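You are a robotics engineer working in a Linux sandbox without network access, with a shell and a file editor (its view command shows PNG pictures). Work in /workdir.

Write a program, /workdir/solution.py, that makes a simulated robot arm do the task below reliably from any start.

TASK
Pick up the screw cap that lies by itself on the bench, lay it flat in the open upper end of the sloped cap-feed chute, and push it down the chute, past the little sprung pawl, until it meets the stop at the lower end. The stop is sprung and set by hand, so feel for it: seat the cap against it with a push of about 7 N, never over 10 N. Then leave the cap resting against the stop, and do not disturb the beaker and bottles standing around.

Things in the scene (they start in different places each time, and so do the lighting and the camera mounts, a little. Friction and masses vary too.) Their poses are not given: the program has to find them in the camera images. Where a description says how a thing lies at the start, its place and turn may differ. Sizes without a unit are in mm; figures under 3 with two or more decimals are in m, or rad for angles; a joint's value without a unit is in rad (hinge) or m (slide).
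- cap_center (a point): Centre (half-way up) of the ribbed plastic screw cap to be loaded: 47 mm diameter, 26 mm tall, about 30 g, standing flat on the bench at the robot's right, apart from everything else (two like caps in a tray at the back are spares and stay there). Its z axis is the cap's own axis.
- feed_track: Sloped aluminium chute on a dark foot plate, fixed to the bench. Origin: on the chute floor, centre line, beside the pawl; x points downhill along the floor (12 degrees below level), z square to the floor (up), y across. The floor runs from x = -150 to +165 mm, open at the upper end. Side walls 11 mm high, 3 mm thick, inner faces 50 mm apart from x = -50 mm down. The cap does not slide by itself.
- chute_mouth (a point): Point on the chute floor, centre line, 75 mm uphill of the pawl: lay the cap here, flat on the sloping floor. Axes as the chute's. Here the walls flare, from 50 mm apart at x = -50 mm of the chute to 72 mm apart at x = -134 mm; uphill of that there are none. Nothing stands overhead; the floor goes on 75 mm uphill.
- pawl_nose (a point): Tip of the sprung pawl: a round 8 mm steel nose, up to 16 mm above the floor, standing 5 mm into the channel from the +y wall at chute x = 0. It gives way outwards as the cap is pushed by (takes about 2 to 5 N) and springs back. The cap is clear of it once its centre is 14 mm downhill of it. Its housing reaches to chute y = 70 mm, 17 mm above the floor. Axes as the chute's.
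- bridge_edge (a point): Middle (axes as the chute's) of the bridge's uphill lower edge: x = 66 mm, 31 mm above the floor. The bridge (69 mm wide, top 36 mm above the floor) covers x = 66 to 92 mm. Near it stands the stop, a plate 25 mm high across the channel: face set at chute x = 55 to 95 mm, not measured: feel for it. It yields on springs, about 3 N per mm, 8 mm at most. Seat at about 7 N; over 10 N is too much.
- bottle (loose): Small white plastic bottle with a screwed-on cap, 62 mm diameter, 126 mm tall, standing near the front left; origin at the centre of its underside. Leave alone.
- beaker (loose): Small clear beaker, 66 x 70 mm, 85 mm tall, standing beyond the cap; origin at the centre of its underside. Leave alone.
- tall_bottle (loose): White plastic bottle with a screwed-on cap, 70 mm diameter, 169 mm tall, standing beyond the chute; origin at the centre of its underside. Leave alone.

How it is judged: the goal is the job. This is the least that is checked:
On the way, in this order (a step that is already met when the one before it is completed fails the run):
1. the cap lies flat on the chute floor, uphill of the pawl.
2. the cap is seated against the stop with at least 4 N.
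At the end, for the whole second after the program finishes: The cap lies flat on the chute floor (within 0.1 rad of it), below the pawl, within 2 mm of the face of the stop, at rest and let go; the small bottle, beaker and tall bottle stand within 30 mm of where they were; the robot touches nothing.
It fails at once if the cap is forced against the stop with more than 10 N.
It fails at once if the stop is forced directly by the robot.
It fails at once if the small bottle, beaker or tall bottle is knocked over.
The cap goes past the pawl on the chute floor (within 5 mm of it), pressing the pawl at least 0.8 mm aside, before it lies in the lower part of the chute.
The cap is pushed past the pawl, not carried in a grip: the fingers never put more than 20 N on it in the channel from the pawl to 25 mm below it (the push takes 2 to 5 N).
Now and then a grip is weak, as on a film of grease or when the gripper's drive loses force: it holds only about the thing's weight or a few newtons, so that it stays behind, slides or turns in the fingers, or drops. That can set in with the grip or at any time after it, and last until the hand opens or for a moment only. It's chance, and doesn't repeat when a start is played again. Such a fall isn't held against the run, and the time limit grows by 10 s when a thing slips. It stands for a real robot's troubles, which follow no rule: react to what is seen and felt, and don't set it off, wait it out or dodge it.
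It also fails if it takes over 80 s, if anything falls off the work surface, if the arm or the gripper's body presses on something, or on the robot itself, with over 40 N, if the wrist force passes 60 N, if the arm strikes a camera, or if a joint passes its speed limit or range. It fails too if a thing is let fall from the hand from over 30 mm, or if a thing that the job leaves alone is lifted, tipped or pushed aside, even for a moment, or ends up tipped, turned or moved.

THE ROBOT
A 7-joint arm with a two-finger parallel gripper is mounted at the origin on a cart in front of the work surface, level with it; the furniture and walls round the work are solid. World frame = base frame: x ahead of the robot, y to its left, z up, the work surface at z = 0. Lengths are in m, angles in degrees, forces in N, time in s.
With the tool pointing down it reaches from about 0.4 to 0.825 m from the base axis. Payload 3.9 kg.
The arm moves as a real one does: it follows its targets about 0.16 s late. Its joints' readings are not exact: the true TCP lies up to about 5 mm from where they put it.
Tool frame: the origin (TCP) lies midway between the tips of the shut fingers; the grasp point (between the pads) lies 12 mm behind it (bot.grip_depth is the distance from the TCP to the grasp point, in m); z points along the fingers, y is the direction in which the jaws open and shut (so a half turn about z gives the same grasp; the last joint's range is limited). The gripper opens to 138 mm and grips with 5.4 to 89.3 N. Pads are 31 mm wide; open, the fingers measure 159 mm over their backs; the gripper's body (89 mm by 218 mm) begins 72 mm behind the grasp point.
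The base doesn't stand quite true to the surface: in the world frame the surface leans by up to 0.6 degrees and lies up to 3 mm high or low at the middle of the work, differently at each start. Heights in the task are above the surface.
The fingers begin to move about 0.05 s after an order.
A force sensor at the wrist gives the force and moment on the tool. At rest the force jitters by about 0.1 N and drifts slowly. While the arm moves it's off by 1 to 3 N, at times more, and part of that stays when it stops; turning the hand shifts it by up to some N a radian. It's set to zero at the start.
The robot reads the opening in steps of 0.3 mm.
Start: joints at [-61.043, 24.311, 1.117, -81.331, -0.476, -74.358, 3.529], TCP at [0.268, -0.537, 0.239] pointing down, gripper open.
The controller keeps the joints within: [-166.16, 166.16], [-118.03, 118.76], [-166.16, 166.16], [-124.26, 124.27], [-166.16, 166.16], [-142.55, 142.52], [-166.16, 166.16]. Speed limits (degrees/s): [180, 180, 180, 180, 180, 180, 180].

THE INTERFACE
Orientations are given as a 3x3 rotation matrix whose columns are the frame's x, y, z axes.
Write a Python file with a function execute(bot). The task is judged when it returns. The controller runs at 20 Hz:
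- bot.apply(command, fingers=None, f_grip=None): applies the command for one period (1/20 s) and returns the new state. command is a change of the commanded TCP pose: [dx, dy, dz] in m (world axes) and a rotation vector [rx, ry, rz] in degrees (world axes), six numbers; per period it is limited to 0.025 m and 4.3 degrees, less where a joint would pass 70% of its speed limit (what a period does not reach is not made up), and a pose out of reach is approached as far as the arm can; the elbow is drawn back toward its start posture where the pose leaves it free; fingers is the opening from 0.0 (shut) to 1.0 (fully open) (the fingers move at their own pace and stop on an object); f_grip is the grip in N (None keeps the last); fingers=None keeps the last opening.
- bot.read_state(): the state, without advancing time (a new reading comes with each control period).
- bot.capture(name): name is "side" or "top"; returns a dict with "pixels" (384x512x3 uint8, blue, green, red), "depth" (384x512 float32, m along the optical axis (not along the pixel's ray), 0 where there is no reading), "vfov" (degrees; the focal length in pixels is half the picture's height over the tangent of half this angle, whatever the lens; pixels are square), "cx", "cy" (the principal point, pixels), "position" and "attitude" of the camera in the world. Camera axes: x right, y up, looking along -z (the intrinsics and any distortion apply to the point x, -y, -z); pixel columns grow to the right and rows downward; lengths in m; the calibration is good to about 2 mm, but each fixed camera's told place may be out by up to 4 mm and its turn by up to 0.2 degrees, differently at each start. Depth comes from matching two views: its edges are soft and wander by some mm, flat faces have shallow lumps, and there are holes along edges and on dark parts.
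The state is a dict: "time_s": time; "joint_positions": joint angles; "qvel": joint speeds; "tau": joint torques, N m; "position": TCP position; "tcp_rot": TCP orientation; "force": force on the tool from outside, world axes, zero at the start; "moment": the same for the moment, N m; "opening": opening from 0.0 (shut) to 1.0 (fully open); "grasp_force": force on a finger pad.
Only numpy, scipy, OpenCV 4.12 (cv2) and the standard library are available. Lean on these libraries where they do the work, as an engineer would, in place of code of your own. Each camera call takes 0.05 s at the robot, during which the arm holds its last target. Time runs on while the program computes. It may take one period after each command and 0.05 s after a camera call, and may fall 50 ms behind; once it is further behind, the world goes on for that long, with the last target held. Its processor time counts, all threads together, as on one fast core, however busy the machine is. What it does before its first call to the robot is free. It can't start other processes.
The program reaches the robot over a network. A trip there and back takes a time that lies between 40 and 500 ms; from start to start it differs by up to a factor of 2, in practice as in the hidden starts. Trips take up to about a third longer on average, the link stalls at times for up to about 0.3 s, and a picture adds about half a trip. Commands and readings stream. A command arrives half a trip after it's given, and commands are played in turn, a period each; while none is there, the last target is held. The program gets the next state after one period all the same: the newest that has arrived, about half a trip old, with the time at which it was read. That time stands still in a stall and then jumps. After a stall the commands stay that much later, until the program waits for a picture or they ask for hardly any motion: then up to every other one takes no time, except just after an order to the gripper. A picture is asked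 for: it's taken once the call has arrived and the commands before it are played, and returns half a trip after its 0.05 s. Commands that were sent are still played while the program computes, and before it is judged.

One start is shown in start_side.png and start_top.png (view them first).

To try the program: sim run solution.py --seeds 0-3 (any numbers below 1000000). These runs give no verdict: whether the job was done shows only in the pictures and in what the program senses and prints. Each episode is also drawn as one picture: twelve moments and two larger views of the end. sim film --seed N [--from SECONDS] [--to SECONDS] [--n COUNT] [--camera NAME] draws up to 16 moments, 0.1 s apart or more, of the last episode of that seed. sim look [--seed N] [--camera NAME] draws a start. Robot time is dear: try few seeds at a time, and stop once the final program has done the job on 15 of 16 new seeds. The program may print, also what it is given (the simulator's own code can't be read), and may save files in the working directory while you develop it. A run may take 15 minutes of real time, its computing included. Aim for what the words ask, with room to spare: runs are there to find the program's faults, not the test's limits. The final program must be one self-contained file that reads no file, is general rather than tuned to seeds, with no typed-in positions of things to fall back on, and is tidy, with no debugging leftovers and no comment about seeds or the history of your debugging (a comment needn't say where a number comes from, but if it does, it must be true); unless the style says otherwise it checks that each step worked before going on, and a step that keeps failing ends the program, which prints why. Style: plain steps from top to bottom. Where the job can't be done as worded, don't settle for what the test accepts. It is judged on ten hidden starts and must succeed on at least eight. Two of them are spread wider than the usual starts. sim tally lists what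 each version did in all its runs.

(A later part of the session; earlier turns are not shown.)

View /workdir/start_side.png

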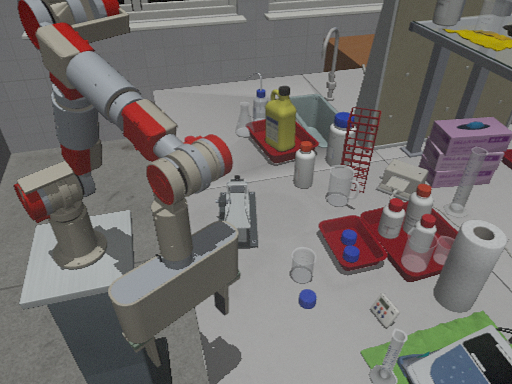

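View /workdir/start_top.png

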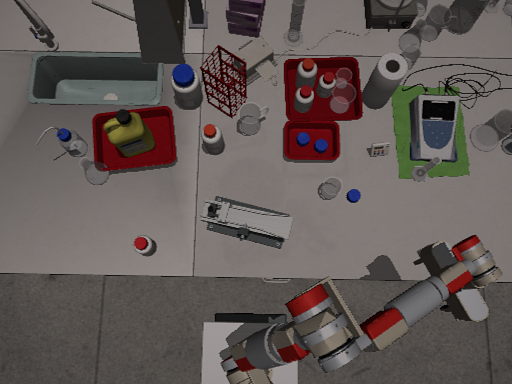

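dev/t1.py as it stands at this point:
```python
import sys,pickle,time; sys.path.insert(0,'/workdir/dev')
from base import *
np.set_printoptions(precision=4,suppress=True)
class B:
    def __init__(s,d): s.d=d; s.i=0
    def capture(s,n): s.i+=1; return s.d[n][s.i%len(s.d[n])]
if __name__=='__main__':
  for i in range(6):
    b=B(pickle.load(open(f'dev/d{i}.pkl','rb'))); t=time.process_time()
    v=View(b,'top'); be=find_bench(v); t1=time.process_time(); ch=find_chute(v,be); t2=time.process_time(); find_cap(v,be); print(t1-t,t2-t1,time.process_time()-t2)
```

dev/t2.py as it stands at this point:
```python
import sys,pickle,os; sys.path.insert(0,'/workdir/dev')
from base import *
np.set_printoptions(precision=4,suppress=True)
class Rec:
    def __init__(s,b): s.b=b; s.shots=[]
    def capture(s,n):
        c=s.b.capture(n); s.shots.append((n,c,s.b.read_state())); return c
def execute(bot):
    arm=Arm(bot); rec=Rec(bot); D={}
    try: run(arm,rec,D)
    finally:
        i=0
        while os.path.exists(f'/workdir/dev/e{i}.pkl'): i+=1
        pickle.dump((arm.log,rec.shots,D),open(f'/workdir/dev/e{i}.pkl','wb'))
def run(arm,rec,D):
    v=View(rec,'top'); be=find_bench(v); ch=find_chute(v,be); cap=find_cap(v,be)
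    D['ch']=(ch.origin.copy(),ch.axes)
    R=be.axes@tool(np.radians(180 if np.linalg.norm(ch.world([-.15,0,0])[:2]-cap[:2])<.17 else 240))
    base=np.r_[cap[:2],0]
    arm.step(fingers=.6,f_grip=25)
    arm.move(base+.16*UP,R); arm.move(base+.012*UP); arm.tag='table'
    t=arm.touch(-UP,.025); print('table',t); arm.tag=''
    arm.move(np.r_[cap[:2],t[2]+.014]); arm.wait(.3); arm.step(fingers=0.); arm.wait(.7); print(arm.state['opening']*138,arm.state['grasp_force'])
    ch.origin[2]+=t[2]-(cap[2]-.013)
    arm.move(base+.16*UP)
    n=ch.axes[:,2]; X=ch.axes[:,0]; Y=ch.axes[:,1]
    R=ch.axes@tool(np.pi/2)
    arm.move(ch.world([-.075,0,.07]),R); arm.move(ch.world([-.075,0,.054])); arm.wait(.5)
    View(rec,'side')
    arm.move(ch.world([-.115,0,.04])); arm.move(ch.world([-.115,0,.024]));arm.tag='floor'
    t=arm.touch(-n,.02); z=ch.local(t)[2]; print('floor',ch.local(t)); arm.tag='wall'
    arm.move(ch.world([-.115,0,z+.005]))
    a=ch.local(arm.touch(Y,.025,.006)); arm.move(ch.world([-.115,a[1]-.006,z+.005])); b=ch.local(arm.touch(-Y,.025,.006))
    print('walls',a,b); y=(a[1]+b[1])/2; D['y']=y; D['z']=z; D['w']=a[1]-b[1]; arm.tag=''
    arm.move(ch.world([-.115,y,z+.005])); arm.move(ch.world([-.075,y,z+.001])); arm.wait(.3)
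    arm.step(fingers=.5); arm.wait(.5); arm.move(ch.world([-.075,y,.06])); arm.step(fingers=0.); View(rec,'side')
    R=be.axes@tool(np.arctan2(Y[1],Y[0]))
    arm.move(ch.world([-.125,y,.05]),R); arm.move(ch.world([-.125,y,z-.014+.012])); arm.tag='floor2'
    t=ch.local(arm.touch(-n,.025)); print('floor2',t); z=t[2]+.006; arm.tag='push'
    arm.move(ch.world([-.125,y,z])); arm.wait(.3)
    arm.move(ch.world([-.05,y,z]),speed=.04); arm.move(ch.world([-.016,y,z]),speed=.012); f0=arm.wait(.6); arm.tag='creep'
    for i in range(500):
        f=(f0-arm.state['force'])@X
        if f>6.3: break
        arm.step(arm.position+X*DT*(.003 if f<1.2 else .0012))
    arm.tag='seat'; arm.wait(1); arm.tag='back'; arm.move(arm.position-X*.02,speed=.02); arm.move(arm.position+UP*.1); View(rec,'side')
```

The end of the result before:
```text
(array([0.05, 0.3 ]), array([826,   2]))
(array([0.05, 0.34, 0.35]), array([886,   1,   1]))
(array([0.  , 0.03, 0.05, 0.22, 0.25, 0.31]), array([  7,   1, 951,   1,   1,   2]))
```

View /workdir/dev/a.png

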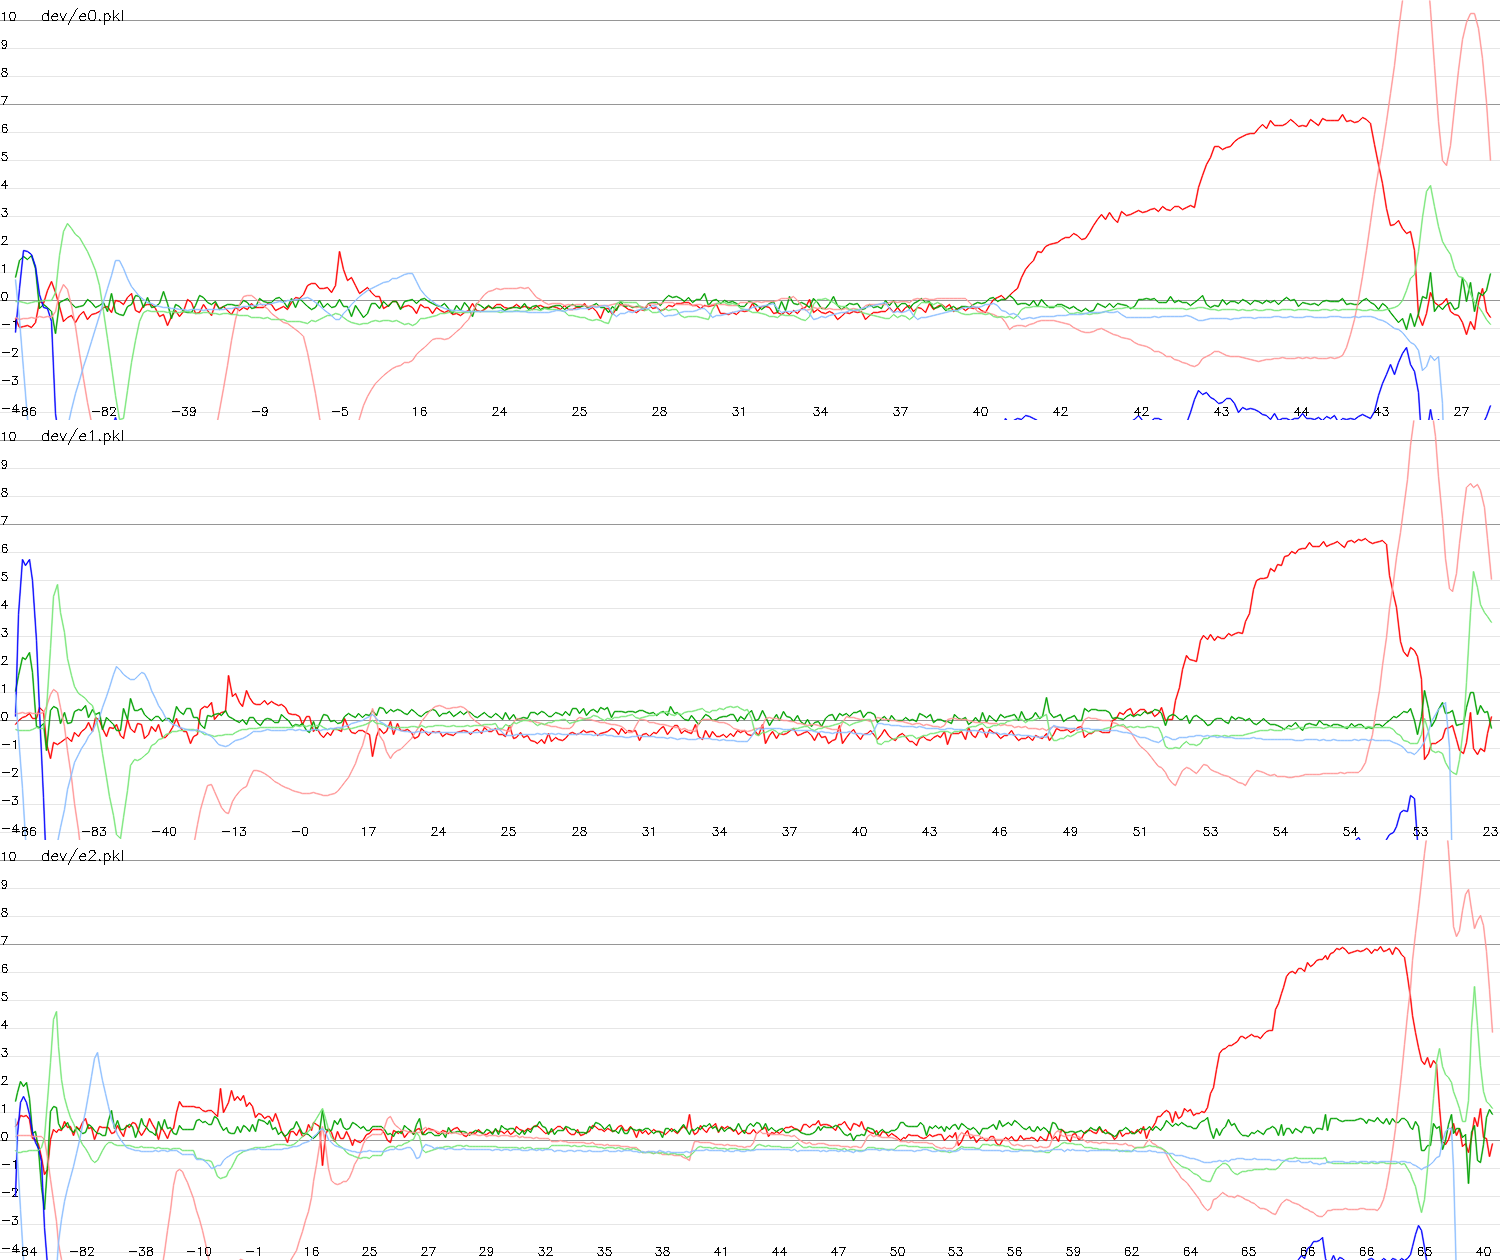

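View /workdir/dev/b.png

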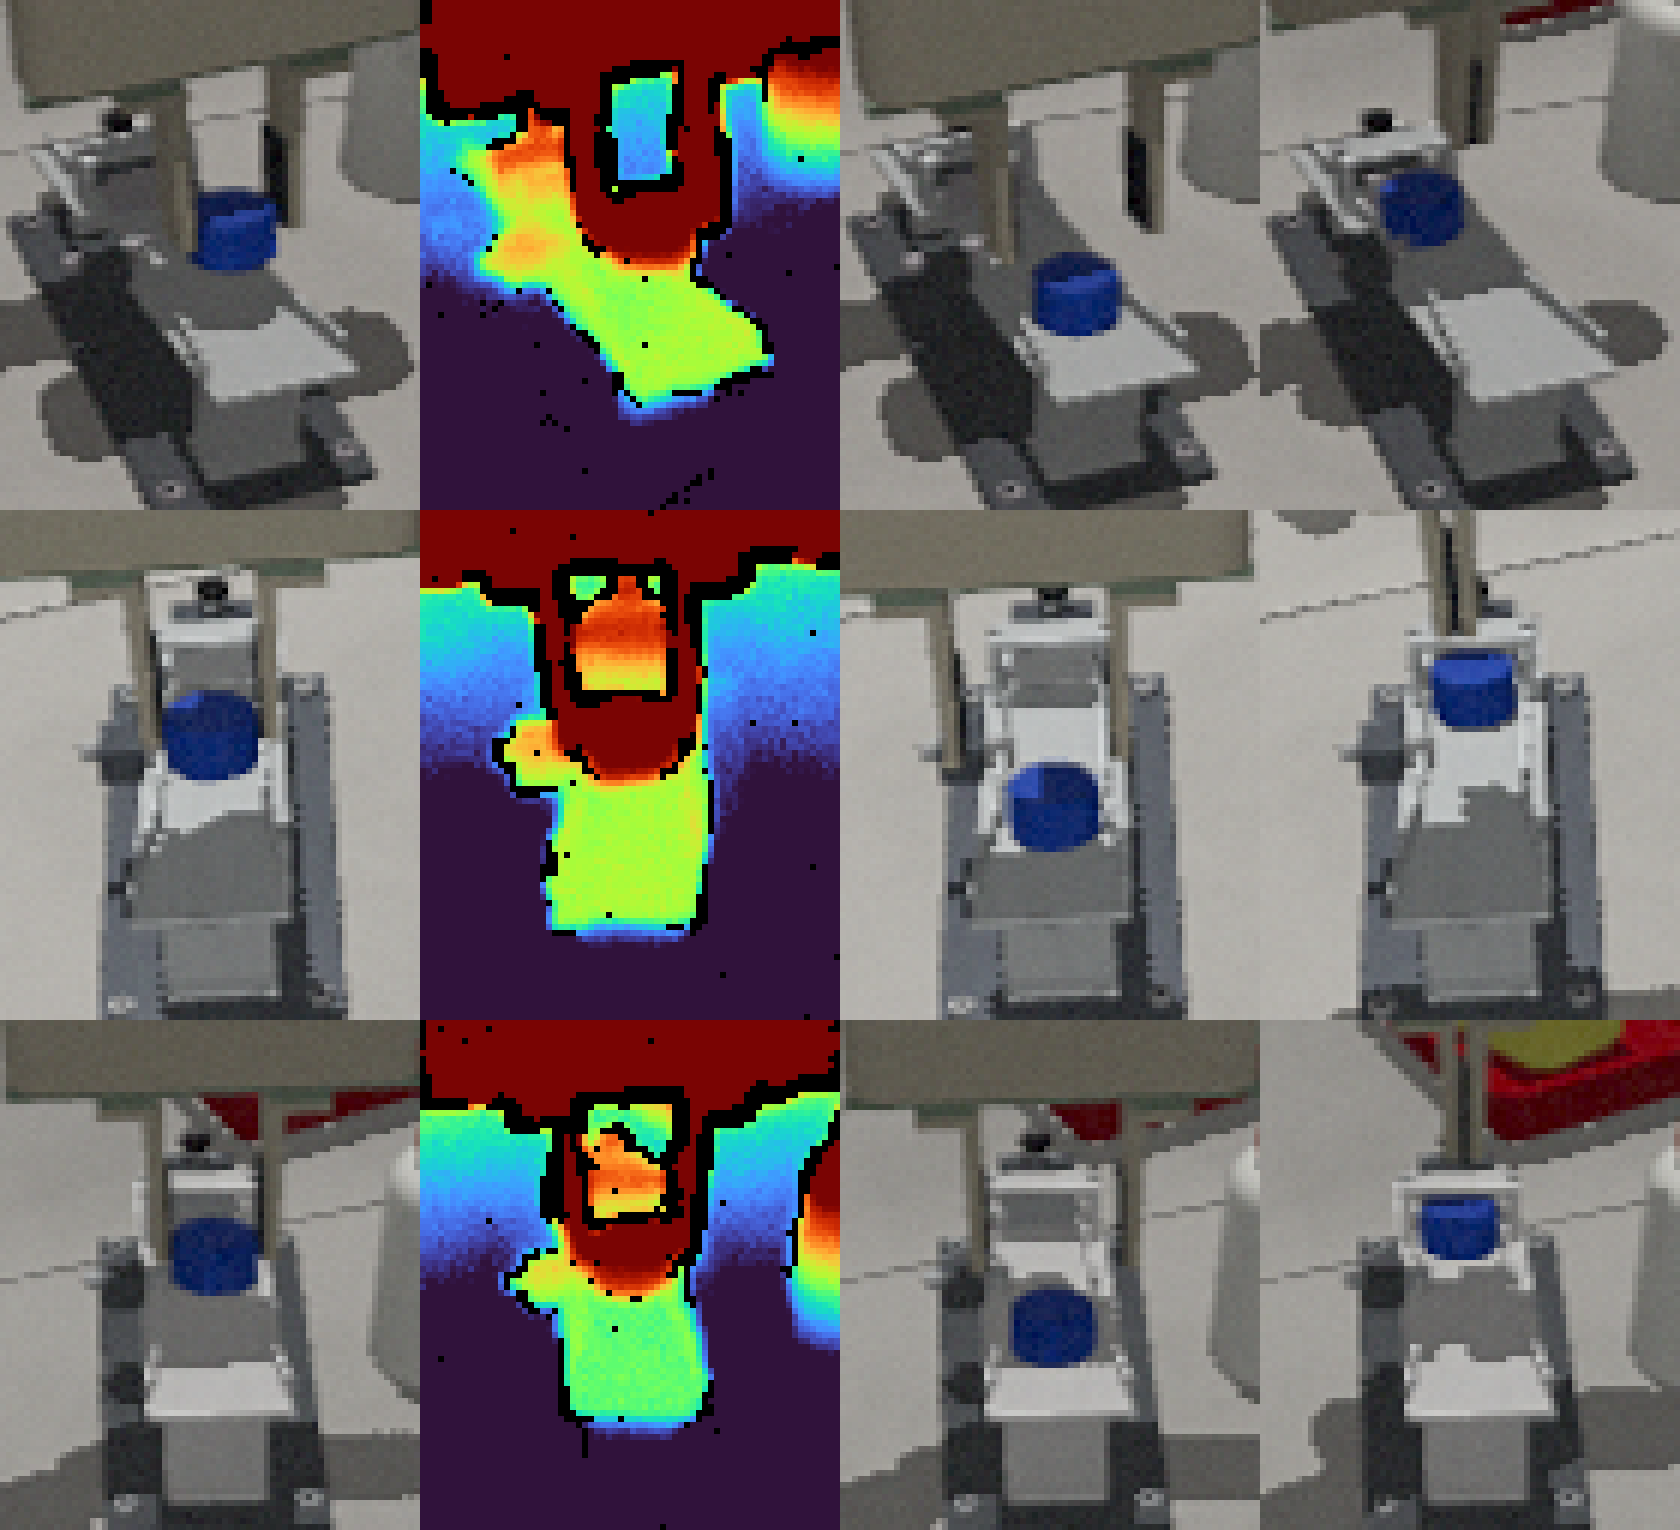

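```bash
cd /workdir; cat > solution.py <<'E'
"""Load the lone screw cap into the feed chute and seat it against the stop.

The top camera finds the cap and the chute to within some mm. Touch does the
rest: the bench height, the chute's floor and walls, and the stop.
Lengths are in m, angles in rad, forces in N.
"""
from collections import namedtuple

import cv2
import numpy as np
from scipy.optimize import least_squares
from scipy.spatial.transform import Rotation
from scipy.special import expit

MM = 0.001
DT = 0.05
X, Y, Z = np.eye(3)

# Robot.
START_TCP = np.array([0.268, -0.537, 0.239])
START_JAW_HEADING = np.radians(206.7)
WRIST_CENTRE = np.radians(274)  # jaw heading less the TCP's bearing, last joint at zero
WRIST_RANGE = np.radians(158)
FULL_OPENING = 138 * MM
PAD_HALF_WIDTH = 15.5 * MM
FINGER_THICKNESS = 10.5 * MM
FINGER_LENGTH = 83.5 * MM
BODY_HALF_SIZE = np.array([44.5, 109]) * MM

# Cap and chute; x is along the chute floor, downhill from the pawl.
CAP_RADIUS = 23.5 * MM
CAP_HEIGHT = 26 * MM
SLOPE = np.radians(12)
FLOOR_HEIGHT = 65 * MM  # above the bench, at the pawl
WALL_HEIGHT = 11 * MM
MOUTH_X = -75 * MM
WIDE_X = -118 * MM  # the cap has 10 mm of play to each side here
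PAST_PAWL_X = 20 * MM  # the cap is clear of the pawl and short of any stop
LAST_X = 82 * MM  # the cap has met even the farthest stop

# Handling.
APPROACH_OPENING = 76 * MM
GRIP_FORCE = 25.0
GRIP_DEPTH = 12 * MM  # shallow, so that the fingertips stay above the walls
TIP_HEIGHT = CAP_HEIGHT - GRIP_DEPTH
CARRY_HEIGHT = 135 * MM
PUSH_HEIGHT = 9.5 * MM
PUSH_REACH = CAP_RADIUS + PAD_HALF_WIDTH  # from the TCP to the pushed cap's centre
SEAT_FORCE = 6.1  # the arm's lag carries the push on to about 7 N
TRIES = 4

# The cap in bench axes; `axis` is its axis if it lies on its side, else None.
Cap = namedtuple("Cap", "top axis")


class Failure(Exception):
    """The job cannot go on."""


# ---------------------------------------------------------------- geometry

class Frame:
    def __init__(self, origin, axes):
        self.origin, self.axes = np.array(origin, float), axes

    def world(self, points):
        return self.origin + np.asarray(points) @ self.axes.T

    def local(self, points):
        return (points - self.origin) @ self.axes

    def child(self, frame):
        return Frame(self.world(frame.origin), self.axes @ frame.axes)


def turn(axis, angle):
    return Rotation.from_rotvec(axis * angle).as_matrix()


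def heading(vector):
    return np.arctan2(vector[1], vector[0])


def pointing_down(jaw_heading):
    c, s = np.cos(jaw_heading), np.sin(jaw_heading)
    return np.array([[-s, c, 0], [c, s, 0], [0, 0, -1]])


def chute_frame(x, y, yaw):
    return Frame([x, y, FLOOR_HEIGHT], turn(Z, yaw) @ turn(Y, SLOPE))


def within_wrist_range(axes, position):
    """The same grasp, given a half turn if the last joint needs that."""
    angle = WRIST_CENTRE + heading(position) - heading(axes[:, 1])
    return axes if np.cos(angle) > np.cos(WRIST_RANGE) else axes * [-1, -1, 1]


def clearance(points, tcp, axes, half_size, behind):
    """Gap between the points and a box of the hand that begins `behind` the TCP."""
    p = (points - tcp) @ axes
    outside = np.c_[abs(p[:, :2]) - half_size, p[:, 2] + behind]
    gaps = np.linalg.norm(np.maximum(outside, 0), axis=1) + np.minimum(outside.max(1), 0)
    return np.partition(gaps, 3)[3]  # a few stray depth readings don't count


def roomiest(choices, path, obstacles, opening=None):
    """The first hand orientation with room to spare along the path, else the best."""
    def room(axes):
        boxes = [(BODY_HALF_SIZE, FINGER_LENGTH)]
        if opening is not None:
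            boxes.append(((PAD_HALF_WIDTH, opening / 2 + FINGER_THICKNESS), 0))
        gap = min(clearance(near, tcp, axes, *box) for tcp in path for box in boxes)
        return min(gap, 20 * MM)

    near = obstacles[np.linalg.norm(obstacles - path[0], axis=1).argsort()[:4000]]
    best = max(choices, key=room)
    if room(best) < 0:
        raise Failure("there is no room for the hand")
    return within_wrist_range(best, path[-1])


# ------------------------------------------------------------------ vision

class View:
    """Colour and world points from one camera, averaged over two pictures."""

    def __init__(self, bot, name):
        shots = [bot.capture(name) for _ in range(2)]
        shot = shots[0]
        depths = np.array([s["depth"] for s in shots])
        readings = (depths > 0).sum(0)
        depth = depths.sum(0) / np.maximum(readings, 1)
        rows, columns = depth.shape
        self.valid = readings > 0
        self.colour = np.mean([s["pixels"] for s in shots], axis=0, dtype=np.float32)
        self.eye = shot["position"]
        focal = rows / 2 / np.tan(np.radians(shot["vfov"]) / 2)
        u, v = np.meshgrid(np.arange(columns) - shot["cx"], np.arange(rows) - shot["cy"])
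        self.rays = np.dstack([u / focal, -v / focal, -np.ones_like(u)]) @ shot["attitude"].T
        self.points = self.eye + self.rays * depth[..., None]

    def on_plane(self, rays, frame, height=0.0):
        """Where the rays cross a plane of the frame, in the frame's axes."""
        eye, rays = frame.local(self.eye), rays @ frame.axes
        return eye + rays * (height - eye[2]) / rays[:, 2:]

    def loose_blue_patches(self):
        """Yield (all pixels, inner pixels) of each blue patch outside the red trays."""
        b, g, r = cv2.split(self.colour)
        blue = (b > 1.8 * r + 8) & (b > 1.5 * g + 4)
        red = (r > 2 * g + 8) & (r > 2 * b + 8)
        count, labels, stats, _ = cv2.connectedComponentsWithStats(blue.astype(np.uint8))
        for label in range(1, count):
            if not 40 < stats[label, cv2.CC_STAT_AREA] < 400:
                continue
            patch = labels == label
            ring = (cv2.dilate(patch.astype(np.uint8), np.ones((7, 7))) > 0) & ~patch
            inner = (cv2.erode(patch.astype(np.uint8), np.ones((5, 5))) > 0) & self.valid
            if inner.any() and red[ring].mean() < 0.3:
                yield patch, inner


def find_bench(view):
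    """The bench top as this camera sees it."""
    p = view.points[view.valid][::5]
    p = p[(p[:, 0] > 0.35) & (np.hypot(p[:, 0], p[:, 1]) < 0.85)]
    rows, plane = np.c_[p[:, :2], np.ones(len(p))], np.zeros(3)
    for band in (20, 10, 7, 7):
        near = abs(rows @ plane - p[:, 2]) < band * MM
        plane = np.linalg.lstsq(rows[near], p[near, 2], rcond=None)[0]
    return Frame(plane[2] * Z, Rotation.from_rotvec([plane[1], -plane[0], 0]).as_matrix())


def chute_relief(x, y):
    """Height above the bench of the floor, bridge and pawl housing, with soft edges."""
    def box(x0, x1, y0, y1):
        inside = [x / MM - x0, x1 - x / MM, y / MM - y0, y1 - y / MM]
        return expit(np.array(inside) / 2).prod(0)

    floor = FLOOR_HEIGHT - x * np.sin(SLOPE)
    return np.max([floor * box(-150, 165, -39, 39),
                   (floor + 36 * MM) * box(66, 92, -34.5, 34.5),
                   (floor + 17 * MM) * box(-14, 14, 25, 58)], axis=0)


def find_chute(view, bench):
    """The chute in bench axes: search a height map for its relief, then refine the fit."""
    points, rays = bench.local(view.points[view.valid]), view.rays[view.valid]
    cell, corner, half = 5 * MM, np.array([0.1, -0.7]), 36
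    heights = np.zeros((180, 280), np.float32)
    index = ((points[:, :2] - corner) / cell).round().astype(int)
    inside = ((index >= 0) & (index < heights.shape)).all(1)
    np.maximum.at(heights, tuple(index[inside].T), np.minimum(points[inside, 2], 0.13))

    u, v = np.mgrid[-half:half + 1, -half:half + 1] * cell
    matches = []
    for yaw in np.radians(np.arange(0, 360, 6)):
        x, y = u * np.cos(yaw) + v * np.sin(yaw), v * np.cos(yaw) - u * np.sin(yaw)
        mask = ((abs(x) < 0.175) & (abs(y) < 0.06)).astype(np.float32)
        relief = chute_relief(x, y).astype(np.float32)
        cost = cv2.matchTemplate(heights, relief, cv2.TM_SQDIFF, mask=mask) / mask.sum()
        at = np.array(np.unravel_index(cost.argmin(), cost.shape))
        matches.append((cost.min(), *(corner + (at + half) * cell), yaw))
    pose = min(matches)[1:]

    def floor_xy(pose, rays):
        return view.on_plane(rays, bench.child(chute_frame(*pose)))[:, :2].T

    for _ in range(2):
        x, y = floor_xy(pose, rays)
        near = (abs(x) < 0.175) & (abs(y) < 0.065)
        near_rays, seen = rays[near], points[near, 2]
        fit = least_squares(lambda p: chute_relief(*floor_xy(p, near_rays)) - seen, pose,
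                            loss="soft_l1", f_scale=8 * MM, x_scale=[1, 1, 10])
        pose = fit.x
    if np.median(abs(fit.fun)) > 9 * MM:
        raise Failure("nothing on the bench looks like the chute")
    return chute_frame(*pose)


def find_cap(view, bench):
    """The lowest blue thing of the cap's size that is not in a tray."""
    caps = []
    for patch, inner in view.loose_blue_patches():
        height = np.median(bench.local(view.points[inner])[:, 2])
        outline = view.on_plane(view.rays[patch], bench, height - CAP_HEIGHT / 2)[:, :2]
        variances, directions = np.linalg.eigh(np.cov(outline.T))
        width, length = 4 * np.sqrt(variances)
        if 0.01 < height < 0.15 and 0.035 < length < 0.07:
            axis = np.r_[directions[:, 0], 0] if width < 0.8 * length else None
            caps.append(Cap(np.r_[outline.mean(0), height], axis))
    if not caps:
        raise Failure("the cap is nowhere to be seen")
    return min(caps, key=lambda cap: cap.top[2])


def find_obstacles(view, bench):
    """Points, in bench axes, of all that stands on the bench, without the parked hand."""
    p = bench.local(view.points[view.valid])
    off_hand = np.linalg.norm(p[:, :2] - START_TCP[:2], axis=1) > 0.13
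    return p[(p[:, 2] > 15 * MM) & (p[:, 2] < 0.3) & (p[:, 0] > 0.3) & off_hand]


def side_look(bot, chute):
    """(x of the uphill side, height of the top) of the cap in the channel, or None."""
    view = View(bot, "side")
    points = chute.local(view.points)
    x, y, z = np.moveaxis(points, 2, 0)
    floor = view.valid & (abs(x + 0.127) < 0.012) & (abs(y) < 0.018) & (abs(z) < 0.015)
    for _, inner in view.loose_blue_patches():
        if floor.any() and (abs(np.median(points[inner], axis=0)) < [0.15, 0.02, 0.05]).all():
            return np.percentile(x[inner], 15), np.percentile(z[inner], 85) - np.median(z[floor])
    return None


def lies_in_upper_chute(cap, chute):
    """Does the top camera show the cap flat between the walls, uphill of the pawl?"""
    x, y, z = chute.local(cap.top)
    play = np.interp(x, [-134 * MM, -50 * MM], [12.5 * MM, 1.5 * MM])
    return (cap.axis is None and -135 * MM < x < -10 * MM and abs(y) < play + 2 * MM
            and abs(z - CAP_HEIGHT) < 5 * MM)


# ------------------------------------------------------------------ motion

class Arm:
    """Keeps track of the commanded pose and moves it."""

    def __init__(self, bot):
        self.bot = bot
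        self.state = bot.read_state()
        self.position, self.axes = START_TCP, pointing_down(START_JAW_HEADING)
        self.backlog = 0  # idle periods needed for the link to catch up after a stall

    def step(self, position=None, axes=None, **gripper):
        idle = position is None
        position = self.position if idle else position
        axes = self.axes if axes is None else axes
        spin = Rotation.from_matrix(axes @ self.axes.T).as_rotvec(degrees=True)
        before = self.state["time_s"]
        self.state = self.bot.apply(np.r_[position - self.position, spin], **gripper)
        self.position, self.axes = position, axes
        if self.state["time_s"] == before:
            self.backlog += 2
        elif idle:
            self.backlog = max(self.backlog - 1, 0)

    def rest(self, seconds):
        """Hold still; return the force at the end."""
        forces = []
        while len(forces) < round(seconds / DT) or self.backlog:
            self.step()
            forces.append(self.state["force"])
        return np.mean(forces[-4:], axis=0)

    def advance(self, velocity):
        """Move for one period, unless the readings are stale."""
        self.step(None if self.backlog else self.position + velocity * DT)

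    def move(self, position, axes=None, speed=0.25):
        start, start_axes = self.position, self.axes
        axes = start_axes if axes is None else axes
        spin = Rotation.from_matrix(axes @ start_axes.T).as_rotvec()
        seconds = 0.3 + max(np.linalg.norm(position - start) / speed, np.linalg.norm(spin) / 0.8)
        for u in np.linspace(0, 1, int(seconds / DT) + 1)[1:]:
            u = u * u * (3 - 2 * u)
            self.step(start + u * (position - start), turn(spin, u) @ start_axes)

    def settle(self):
        """Wait for the arm to arrive; its joints stick for a moment when they reverse."""
        for _ in range(20):
            self.rest(DT)
            error = np.linalg.norm(self.state["position"] - self.position)
            if error < 1.5 * MM:
                return
        if error > 8 * MM:
            raise Failure(f"the arm stays {error / MM:.0f} mm from its target")

    def feel(self, target, speed, limit=2.0):
        """Move toward the target; return the TCP at the first contact, or None."""
        zero = self.rest(0.2)
        way = target - self.position
        direction = way / np.linalg.norm(way)
        while (target - self.position) @ direction > 0:
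            self.advance(direction * speed)
            if (zero - self.state["force"]) @ direction > limit:
                contact = self.state["position"]
                self.step(self.position + direction * ((contact - self.position) @ direction))
                return contact
        return None

    def set_fingers(self, opening, seconds=DT):
        self.step(fingers=opening / FULL_OPENING, f_grip=GRIP_FORCE)
        self.rest(seconds)

    def holds_cap(self):
        return abs(self.state["opening"] * FULL_OPENING - 2 * CAP_RADIUS) < 6 * MM

    def rise(self):
        self.move(np.r_[self.position[:2], max(self.position[2], CARRY_HEIGHT)])

    def park(self):
        """Go back to the start, out of the top camera's way."""
        self.rise()
        self.move(START_TCP, pointing_down(START_JAW_HEADING))
        self.rest(0.2)


# ------------------------------------------------------------------- steps

def pick_up(arm, cap, bench, chute, obstacles, feel_bench):
    """Grip the cap by its upper part and lift it; correct the bench height if asked to."""
    top = bench.world(cap.top)
    on_chute = cap.top[2] > FLOOR_HEIGHT
    square = chute.axes @ pointing_down(np.pi / 2)
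    if not on_chute:
        square = bench.axes @ pointing_down(heading(chute.axes[:, 1]))
    up = -square[:, 2]
    choices = [square @ turn(Z, a) for a in np.radians(sorted(range(-80, 91, 10), key=abs))]
    others = obstacles[np.linalg.norm(obstacles - top, axis=1) > CAP_RADIUS + 12 * MM]
    lowest = top - up * (CAP_HEIGHT if feel_bench else GRIP_DEPTH)
    axes = roomiest(choices, [lowest], others, None if on_chute else APPROACH_OPENING)

    arm.set_fingers(APPROACH_OPENING)
    arm.move(np.r_[top[:2], max(CARRY_HEIGHT, top[2] + 25 * MM)], axes)
    arm.move(top + up * 8 * MM, speed=0.15)
    arm.settle()
    if feel_bench:
        contact = arm.feel(lowest - up * 15 * MM, speed=14 * MM)
        if contact is None or abs(bench.local(contact)[2]) > 16 * MM:
            raise Failure("the fingers did not meet the bench beside the cap")
        bench.origin += up * bench.local(contact)[2]
        arm.move(bench.world([*cap.top[:2], TIP_HEIGHT]))
    else:
        arm.feel(lowest, speed=14 * MM, limit=3.0)
    arm.settle()

    arm.set_fingers(0, 0.6)
    if not arm.holds_cap() or arm.state["grasp_force"] < GRIP_FORCE / 2:
        arm.set_fingers(APPROACH_OPENING, 0.4)
        return False
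    arm.rise()
    return arm.holds_cap()


def lay_in_mouth(arm, chute, obstacles):
    """Lay the held cap in the mouth; correct the chute's place by what is felt."""
    def at(x, y, lift):
        return chute.world([x, y, TIP_HEIGHT + lift])

    square = chute.axes @ pointing_down(np.pi / 2)
    choices = [square @ turn(Z, a) for a in np.radians([0, 20, -20, 40, -40])]
    axes = roomiest(choices, [at(WIDE_X, 0, 0), at(MOUTH_X, 0, 0)], obstacles)
    arm.move(np.r_[at(WIDE_X, 0, 30 * MM)[:2], CARRY_HEIGHT], axes)

    # Come down where the walls are wide apart; shift sideways if the cap lands on one.
    for y in (0, 7 * MM, -7 * MM, 0):
        arm.move(at(WIDE_X, y, WALL_HEIGHT + 6 * MM))
        arm.settle()
        if not arm.holds_cap():
            return False
        contact = arm.feel(at(WIDE_X, y, -9 * MM), speed=12 * MM)
        floor = -9 * MM if contact is None else chute.local(contact)[2] - TIP_HEIGHT
        if floor < 7 * MM:
            break

    # Touch both walls with the cap: the centre line lies midway.
    walls = []
    for side in (1, -1):
        if contact is not None and arm.holds_cap():
            arm.move(at(WIDE_X, walls[0] - 11 * MM if walls else y, floor + 4 * MM))
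            arm.rest(0.2)
            contact = arm.feel(at(WIDE_X, y + side * 24 * MM, floor + 4 * MM), speed=9 * MM)
            if contact is not None:
                walls.append(chute.local(contact)[1])
    in_channel = len(walls) == 2 and 12 * MM < walls[0] - walls[1] < 28 * MM
    if in_channel:
        chute.origin += chute.axes[:, 1] * np.mean(walls)
        arm.move(at(WIDE_X, 0, floor + 4 * MM))
        arm.move(at(MOUTH_X, 0, floor + 3 * MM), speed=0.06)
        arm.move(at(MOUTH_X, 0, floor))
        arm.settle()
        # A floor felt much too high means that the cap has slid in the fingers.
        chute.origin += chute.axes[:, 2] * np.clip(floor, -3 * MM, 2 * MM)

    arm.set_fingers(APPROACH_OPENING - 10 * MM, 0.4)
    arm.move(arm.position + chute.axes[:, 2] * 35 * MM)
    return in_channel


def knock_flat(arm, cap, bench, obstacles):
    """Tip over a cap that has fallen on its side, by a push on its upper edge."""
    edge = bench.world(cap.top - 7 * MM * Z)
    others = obstacles[np.linalg.norm(obstacles - edge, axis=1) > CAP_RADIUS + 15 * MM]
    axis = max(cap.axis, -cap.axis,
               key=lambda a: np.linalg.norm(others - (edge + a * 40 * MM), axis=1).min())
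    start, end = edge - axis * 38 * MM, edge + axis * 8 * MM
    choices = [pointing_down(heading(axis) + a) for a in np.radians([0, 90, 45, -45])]
    choices = [axes if axes[:, 1] @ arm.axes[:, 1] > 0 else axes * [-1, -1, 1] for axes in choices]
    arm.set_fingers(0)
    arm.move(np.r_[start[:2], CARRY_HEIGHT + 30 * MM], roomiest(choices, [start, end], others))
    arm.move(start + 12 * MM * Z, speed=0.15)
    arm.settle()
    if arm.feel(start, speed=14 * MM, limit=3.0) is None:
        arm.feel(end, speed=30 * MM, limit=5.0)


def pusher_at(chute, cap_x, height=PUSH_HEIGHT):
    """The TCP when the shut fingers touch the uphill side of a cap at cap_x."""
    return chute.world([cap_x - PUSH_REACH, 0, height])


def push_past_pawl(arm, chute, cap_x, obstacles):
    """Set the shut fingers down behind the cap and push it past the pawl."""
    # An upright hand leans uphill of the floor's normal: it meets the cap low down and
    # keeps away from the bridge. It leans sideways only to avoid a bottle.
    downhill = heading(chute.axes[:, 0])
    upright = pointing_down(downhill + np.pi / 2)
    choices = [upright @ turn(X, a) for a in np.radians([0, 8, -8, 16, -16])]
    path = [pusher_at(chute, x) for x in np.linspace(cap_x, LAST_X, 4)]
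    axes = roomiest(choices, path, obstacles)

    start = cap_x - 13 * MM
    arm.set_fingers(0)
    arm.move(pusher_at(chute, start, 48 * MM), axes)
    arm.move(pusher_at(chute, start, CAP_HEIGHT + 8 * MM))
    arm.settle()
    if arm.feel(pusher_at(chute, start), speed=16 * MM, limit=3.0) is not None:
        raise Failure("the fingers met something while coming down behind the cap")

    for _ in range(TRIES):
        jam = None
        for x, speed in ((-22 * MM, 35 * MM), (PAST_PAWL_X, 13 * MM)):
            if jam is None and chute.local(arm.position)[0] + PUSH_REACH < x:
                jam = arm.feel(pusher_at(chute, x), speed, limit=7.0)
        if jam is None:
            return
        arm.move(arm.position - chute.axes[:, 0] * 10 * MM, speed=0.03)
    raise Failure("the cap jams before it is past the pawl")


def seat(arm, chute):
    """Creep to the stop, press, and let go; return the push and where the cap then was."""
    downhill = chute.axes[:, 0]
    arm.rest(0.3)
    unloaded = [arm.rest(0.3) @ downhill] * 20  # the sensor's zero, followed as it drifts
    push = 0.0
    while push < SEAT_FORCE:
        if chute.local(arm.state["position"])[0] + PUSH_REACH > LAST_X:
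            raise Failure("no stop was felt")
        arm.advance(downhill * (4 * MM if push < 1 else 1.5 * MM))
        reading = arm.state["force"] @ downhill
        push = np.median(unloaded[-70:]) - reading
        if push < 0.6:
            unloaded.append(reading)

    pushes = [push]
    while len(pushes) < 10 and pushes[-1] < 8.0:
        arm.step()
        pushes.append(np.median(unloaded[-70:]) - arm.state["force"] @ downhill)
    cap_x = chute.local(arm.state["position"])[0] + PUSH_REACH
    arm.move(arm.position - downhill * 14 * MM, speed=0.02)
    return np.mean(pushes[-3:]), cap_x


def load_cap(bot, arm):
    # 1. Find the bench, the chute and the cap.
    view = View(bot, "top")
    seen_bench = find_bench(view)
    seen_chute = find_chute(view, seen_bench)
    bench = Frame(seen_bench.origin, seen_bench.axes)  # as the arm finds it
    chute = bench.child(seen_chute)

    # 2. Pick up the cap and lay it in the mouth. If it slips, look for it and start again.
    for attempt in range(TRIES):
        cap = find_cap(view, seen_bench)
        obstacles = bench.world(find_obstacles(view, seen_bench))
        if lies_in_upper_chute(cap, seen_chute):
            cap_x = seen_chute.local(cap.top)[0]
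            arm.move(pusher_at(chute, cap_x, 80 * MM))
            break
        if cap.axis is not None:
            print("The cap lies on its side; tipping it over.")
            knock_flat(arm, cap, bench, obstacles)
        elif not pick_up(arm, cap, bench, chute, obstacles, feel_bench=attempt == 0):
            print("The grip did not hold; looking for the cap again.")
        else:
            chute = bench.child(seen_chute)
            seen = side_look(bot, chute) if lay_in_mouth(arm, chute, obstacles) else None
            if (seen is not None and abs(seen[0] + CAP_RADIUS - MOUTH_X) < 15 * MM
                    and abs(seen[1] - CAP_HEIGHT) < 6 * MM):
                cap_x = MOUTH_X
                break
            print("The cap is not in the mouth; looking for it again.")
        arm.park()
        view = View(bot, "top")
        chute = bench.child(seen_chute)
    else:
        raise Failure(f"the cap is not in the chute after {TRIES} tries")

    # 3. Push it past the pawl.
    push_past_pawl(arm, chute, cap_x, obstacles)

    # 4. Seat it against the stop.
    push, cap_x = seat(arm, chute)
    if push < 4:
        raise Failure(f"the push against the stop fell back to {push:.1f} N")

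    # 5. Take the hand away and see that the cap has stayed.
    arm.move(arm.position + 90 * MM * Z)
    arm.rest(0.3)
    seen = side_look(bot, chute)
    if seen is None or abs(seen[0] + CAP_RADIUS - cap_x) > 15 * MM:
        raise Failure("the cap was seated but is not seen at the stop")
    print(f"Cap seated with {push:.1f} N, its centre {cap_x / MM:.0f} mm below the pawl.")


def execute(bot):
    arm = Arm(bot)
    try:
        load_cap(bot, arm)
    except Failure as failure:
        print(f"Stopped: {failure}.")
        arm.rise()
E
cat > dev/h.py <<'E'
import sys,pickle,os,importlib.util,numpy as np
spec=importlib.util.spec_from_file_location('sol','/workdir/solution.py'); S=importlib.util.module_from_spec(spec); spec.loader.exec_module(S)
np.set_printoptions(precision=4,suppress=True)
class Rec:
    def __init__(s,b): s.b=b; s.shots=[]
    def capture(s,n):
        c=s.b.capture(n); s.shots.append((n,c,s.b.read_state())); return c
    def __getattr__(s,k): return getattr(s.b,k)
def execute(bot,hook=None):
    rec=Rec(bot); log=[]; D={}; tag=['']
    st=S.Arm.step
    def step(self,position=None,axes=None,**g):
        if hook: g=hook(self,tag[0],g)
        st(self,position,axes,**g); log.append((tag[0],self.position,self.axes,self.state))
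    S.Arm.step=step
    def wrap(name,o=S,settag=True):
        f=getattr(o,name)
        def w(*a,**k):
            if settag: tag[0]=name
            r=f(*a,**k); t=bot.read_state()['time_s']
            if name=='seat': D['ch']=(a[1].origin.copy(),a[1].axes)
            if name=='push_past_pawl': D['i0']=len(log)-150
            if name=='roomiest': r2=(round(np.degrees(S.heading(r[:,1]))),r[:,2])
            elif name=='find_chute': r2=(r.origin,np.degrees(S.heading(r.axes[:,0])))
            else: r2=r
            if name=='lay_in_mouth': r2=(r,a[1].origin)
            print('%.1f'%t,name,r2); return r
        setattr(o,name,w)
    for n in('pick_up','lay_in_mouth','knock_flat','push_past_pawl','seat'): wrap(n)
    for n in('side_look','find_cap','find_chute','roomiest'): wrap(n,settag=False)
    wrap('feel',S.Arm,False)
    try: S.execute(rec)
    finally:
        i=0
        while os.path.exists(f'/workdir/dev/r{i}.pkl'): i+=1
        print('log',i,'q4min',min(l[3]['joint_positions'][3] for l in log),'q7max',max(l[3]['joint_positions'][6] for l in log)); pickle.dump((log,rec.shots,D),open(f'/workdir/dev/r{i}.pkl','wb'))
E
python3 - <<'E'
import sys,pickle,numpy as np; sys.path[:0]=['.','dev']
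import solution as S
np.set_printoptions(precision=4,suppress=True)
class L:
    def __init__(s,l): s.l=list(l)
    def capture(s,n): return s.l.pop(0)
for i in range(6):
    d=pickle.load(open(f'dev/d{i}.pkl','rb')); v=S.View(L(d['top']),'top'); b=S.find_bench(v); c=S.find_chute(v,b); print(c.origin,S.find_cap(v,b),len(S.find_obstacles(v,b)))
for i in range(3):
    log,shots,D=pickle.load(open(f'dev/e{i}.pkl','rb')); ch=S.Frame(*D['ch'])
    print(S.side_look(L([s[1] for s in shots[4:6]]),ch),S.side_look(L([s[1] for s in shots[6:8]]),ch))
E
```

```text
[ 0.5735 -0.0102  0.065 ] Cap(top=array([ 0.4571, -0.246 ,  0.0229]), axis=None) 31197
[0.5774 0.1773 0.065 ] Cap(top=array([ 0.4696, -0.3169,  0.0261]), axis=None) 30092
[0.6049 0.0669 0.065 ] Cap(top=array([ 0.485 , -0.1737,  0.0261]), axis=None) 31833
[ 0.4451 -0.0347  0.065 ] Cap(top=array([ 0.4903, -0.2923,  0.0237]), axis=None) 31060
[0.5055 0.0628 0.065 ] Cap(top=array([ 0.453 , -0.1616,  0.0245]), axis=None) 32566
[0.4518 0.1381 0.065 ] Cap(top=array([ 0.3928, -0.2206,  0.024 ]), axis=None) 31713
(np.float64(-0.09230958075427641), np.float64(0.023070649880080306)) (np.float64(0.015029788061152835), np.float64(0.022634676486403674))
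(np.float64(-0.09004849719590086), np.float64(0.024596403125669797)) (np.float64(0.03319413618138057), np.float64(0.024175582676701658))
(np.float64(-0.09239943003628606), np.float64(0.025534788324698528)) (np.float64(0.04407586059400115), np.float64(0.02490126851985185))
```

```bash
cd /workdir; python3 - <<'E'
import sys,pickle,numpy as np; sys.path[:0]=['.','dev']
import solution as S
np.set_printoptions(precision=1,suppress=True)
class L:
    def __init__(s,l): s.l=list(l)
    def capture(s,n): return s.l.pop(0)
for i in range(3):
    log,shots,D=pickle.load(open(f'dev/e{i}.pkl','rb')); ch=S.Frame(*D['ch'])
    for k in(4,6):
        v=S.View(L([s[1] for s in shots[k:k+2]]),'side')
        for p,inner in v.loose_blue_patches():
            q=ch.local(v.points[inner])
            if abs(np.median(q,0)).max()<.1: print(i,k,p.sum(),v.on_plane(v.rays[p],ch,.013).mean(0)*1e3,np.median(q,0)*1e3,np.percentile(q[:,0],[5,15,50,85])*1e3)
E
```

```text
0 4 163 [-73.9  -4.7  13. ] [-87.   -0.2  21.1] [-93.9 -92.3 -87.  -77. ]
0 6 136 [36.3 -3.9 13. ] [22.3 -0.5 21.6] [13.7 15.  22.3 35.3]
1 4 180 [-69.4   0.7  13. ] [-87.1   0.2  24.1] [-91.3 -90.  -87.1 -76.2]
1 6 150 [56.6  2.8 13. ] [37.2  2.6 23.4] [31.9 33.2 37.2 48.9]
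2 4 151 [-87.7   4.2  13. ] [-90.    4.5  14.5] [-93.3 -92.4 -90.  -80.8]
2 6 114 [45.5  5.6 13. ] [47.5  5.  13.4] [42.3 44.1 47.5 51.8]
```

```bash
cd /workdir; python3 - <<'E'
s=open('solution.py').read()
def rep(a,b,n=1):
    global s
    assert s.count(a)==n,(a,s.count(a)); s=s.replace(a,b)
rep('PAST_PAWL_X = 20 * MM','PAST_PAWL_X = 15 * MM')
rep('start = cap_x - 13 * MM','start = cap_x - 16 * MM')
rep('''"""(x of the uphill side, height of the top) of the cap in the channel, or None."""''','''"""Roughly, the x of the cap in the channel and the height of its top; else None."""''')
rep('''            return np.percentile(x[inner], 15), np.percentile(z[inner], 85) - np.median(z[floor])''',
'''            uphill_side, top = np.percentile(x[inner], 15), np.percentile(z[inner], 85)
            return uphill_side + 0.75 * CAP_RADIUS, top - np.median(z[floor])''')
rep('abs(seen[0] + CAP_RADIUS - MOUTH_X) < 15 * MM','abs(seen[0] - MOUTH_X) < 15 * MM')
rep('abs(seen[0] + CAP_RADIUS - cap_x) > 15 * MM','abs(seen[0] - cap_x) > 18 * MM')
open('solution.py','w').write(s)
E
sim run dev/h.py --seeds 4-7
```

```text
seed 4: ran (44.2 s, 0.25 s of it while the program computed)
  peaks (forces smoothed over 0.04 s; joint_speed as a share of its limit): {'wrist_N': 13.93, 'joint_speed': 0.37}
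  printed:
    0.5 find_chute (array([0.5055, 0.0628, 0.065 ]), np.float64(75.77017691268482))
    0.5 find_cap Cap(top=array([ 0.453 , -0.1616,  0.0245]), axis=None)
    0.5 roomiest (166, array([-0.0071, -0.0012, -1.    ]))
    6.2 feel [ 0.4534 -0.1612  0.0018]
    8.5 pick_up True
    8.5 roomiest (166, array([-0.0581, -0.2027, -0.9775]))
    11.9 feel [ 0.4792 -0.0457  0.1047]
    13.8 feel [ 0.4736 -0.0433  0.109 ]
    16.1 feel [ 0.4932 -0.0496  0.1082]
    18.8 lay_in_mouth (np.True_, array([0.5106, 0.0618, 0.0663]))
    19.1 side_look (np.float64(-0.07868137060857876), np.float64(0.023865002011390482))
    19.1 roomiest (166, array([ 0.,  0., -1.]))
    22.1 feel None
    24.3 feel None
    27.3 feel None
    27.3 push_past_pawl None
    41.7 seat (np.float64(6.568776799186466), np.float64(0.05777299599899539))
    42.9 side_look (np.float64(0.05068820781327617), np.float64(0.02165545170551251))
    Cap seated with 6.6 N, its centre 58 mm below the pawl.
    log 0 q4min -114.38802346100415 q7max 120.15436530481878
seed 5: ran (48.08 s, 0.26 s of it while the program computed)
  peaks (forces smoothed over 0.04 s; joint_speed as a share of its limit): {'wrist_N': 19.25, 'joint_speed': 0.39}
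  printed:
    0.5 find_chute (array([0.4518, 0.1381, 0.065 ]), np.float64(82.13085532445345))
    0.5 find_cap Cap(top=array([ 0.3928, -0.2206,  0.024 ]), axis=None)
    0.5 roomiest (172, array([-0.0001,  0.0084, -1.    ]))
    6.0 feel [ 0.3932 -0.2203 -0.0047]
    8.0 pick_up False
    The grip did not hold; looking for the cap again.
    10.9 find_cap Cap(top=array([ 0.3942, -0.2206,  0.0237]), axis=None)
    10.9 roomiest (162, array([-0.0001,  0.0084, -1.    ]))
    15.6 feel None
    17.2 pick_up True
    17.2 roomiest (172, array([-0.0286, -0.1977, -0.9798]))
    21.4 feel [0.4371 0.0259 0.0985]
    23.6 feel [0.4284 0.028  0.1027]
    25.9 feel [0.4489 0.0236 0.102 ]
    28.4 lay_in_mouth (np.True_, array([0.4539, 0.1368, 0.0614]))
    28.7 side_look (np.float64(-0.07884159333289067), np.float64(0.02815246538708334))
    28.7 roomiest (172, array([ 0.,  0., -1.]))
    31.7 feel None
    33.9 feel None
    36.9 feel None
    36.9 push_past_pawl None
    45.5 seat (np.float64(6.790068872309576), np.float64(0.036607052062151695))
    46.8 side_look (np.float64(0.02729984419526396), np.float64(0.02608344297750041))
    Cap seated with 6.8 N, its centre 37 mm below the pawl.
    log 1 q4min -118.96526623489967 q7max 123.90120611459636
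seed 6: ran (51.27 s, 0.33 s of it while the program computed)
  peaks (forces smoothed over 0.04 s; joint_speed as a share of its limit): {'wrist_N': 10.88, 'joint_speed': 0.32}
  printed:
    0.5 find_chute (array([0.4661, 0.0211, 0.065 ]), np.float64(85.2481966201193))
    0.5 find_cap Cap(top=array([ 0.4957, -0.3825,  0.027 ]), axis=None)
    0.5 roomiest (175, array([-0.0079, -0.0002, -1.    ]))
    6.7 feel [ 0.496  -0.3822 -0.0006]
    9.1 pick_up True
    9.1 roomiest (175, array([-0.025 , -0.2073, -0.9779]))
    13.0 feel [ 0.4582 -0.0902  0.1046]
    15.4 feel [ 0.4476 -0.0883  0.1088]
    18.0 feel [ 0.468  -0.0903  0.1077]
    21.1 lay_in_mouth (np.True_, array([0.4666, 0.0215, 0.0663]))
    21.5 side_look (np.float64(-0.07216707251783842), np.float64(0.028313616209533196))
    21.5 roomiest (175, array([ 0.,  0., -1.]))
    25.1 feel None
    27.3 feel None
    30.3 feel None
    30.3 push_past_pawl None
    48.6 seat (np.float64(6.5235296745195095), np.float64(0.07488075174425515))
    49.9 side_look (np.float64(0.06679937171913455), np.float64(0.02558671554687607))
    Cap seated with 6.5 N, its centre 75 mm below the pawl.
    log 2 q4min -114.4886241560049 q7max 108.28724109310669
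seed 7: ran (53.24 s, 0.33 s of it while the program computed)
  peaks (forces smoothed over 0.04 s; joint_speed as a share of its limit): {'wrist_N': 13.96, 'joint_speed': 0.33}
  printed:
    0.6 find_chute (array([0.5639, 0.0998, 0.065 ]), np.float64(80.86116098112267))
    0.6 find_cap Cap(top=array([ 0.5034, -0.258 ,  0.0271]), axis=None)
    0.6 roomiest (171, array([ 0.0088,  0.009 , -0.9999]))
    6.6 feel [ 0.5038 -0.2577 -0.0032]
    8.9 pick_up False
    The grip did not hold; looking for the cap again.
    11.5 find_cap Cap(top=array([ 0.509 , -0.2592,  0.0273]), axis=None)
    11.5 roomiest (171, array([ 0.0088,  0.009 , -0.9999]))
    16.3 feel None
    17.8 pick_up True
    17.8 roomiest (171, array([-0.0244, -0.1965, -0.9802]))
    21.8 feel [ 0.5457 -0.0116  0.103 ]
    24.5 feel [ 0.5324 -0.0088  0.107 ]
    26.8 feel [ 0.5528 -0.013   0.1065]
    30.3 lay_in_mouth (np.True_, array([0.5607, 0.0997, 0.066 ]))
    30.6 side_look (np.float64(-0.0772660256850396), np.float64(0.025340022230834792))
    30.6 roomiest (171, array([ 0.,  0., -1.]))
    34.3 feel None
    36.5 feel None
    39.5 feel None
    39.5 push_past_pawl None
    50.5 seat (np.float64(6.548448269946292), np.float64(0.04333649882520214))
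    51.9 side_look (np.float64(0.040461875647243906), np.float64(0.025393251325874767))
    Cap seated with 6.5 N, its centre 43 mm below the pawl.
    log 3 q4min -102.11933563215324 q7max 117.38008378475968
seed 4 drawn, picture: /workdir/pics/film_14_4.png
seed 5 drawn, picture: /workdir/pics/film_14_5.png
seed 6 drawn, picture: /workdir/pics/film_14_6.png
seed 7 drawn, picture: /workdir/pics/film_14_7.png
4 run
```

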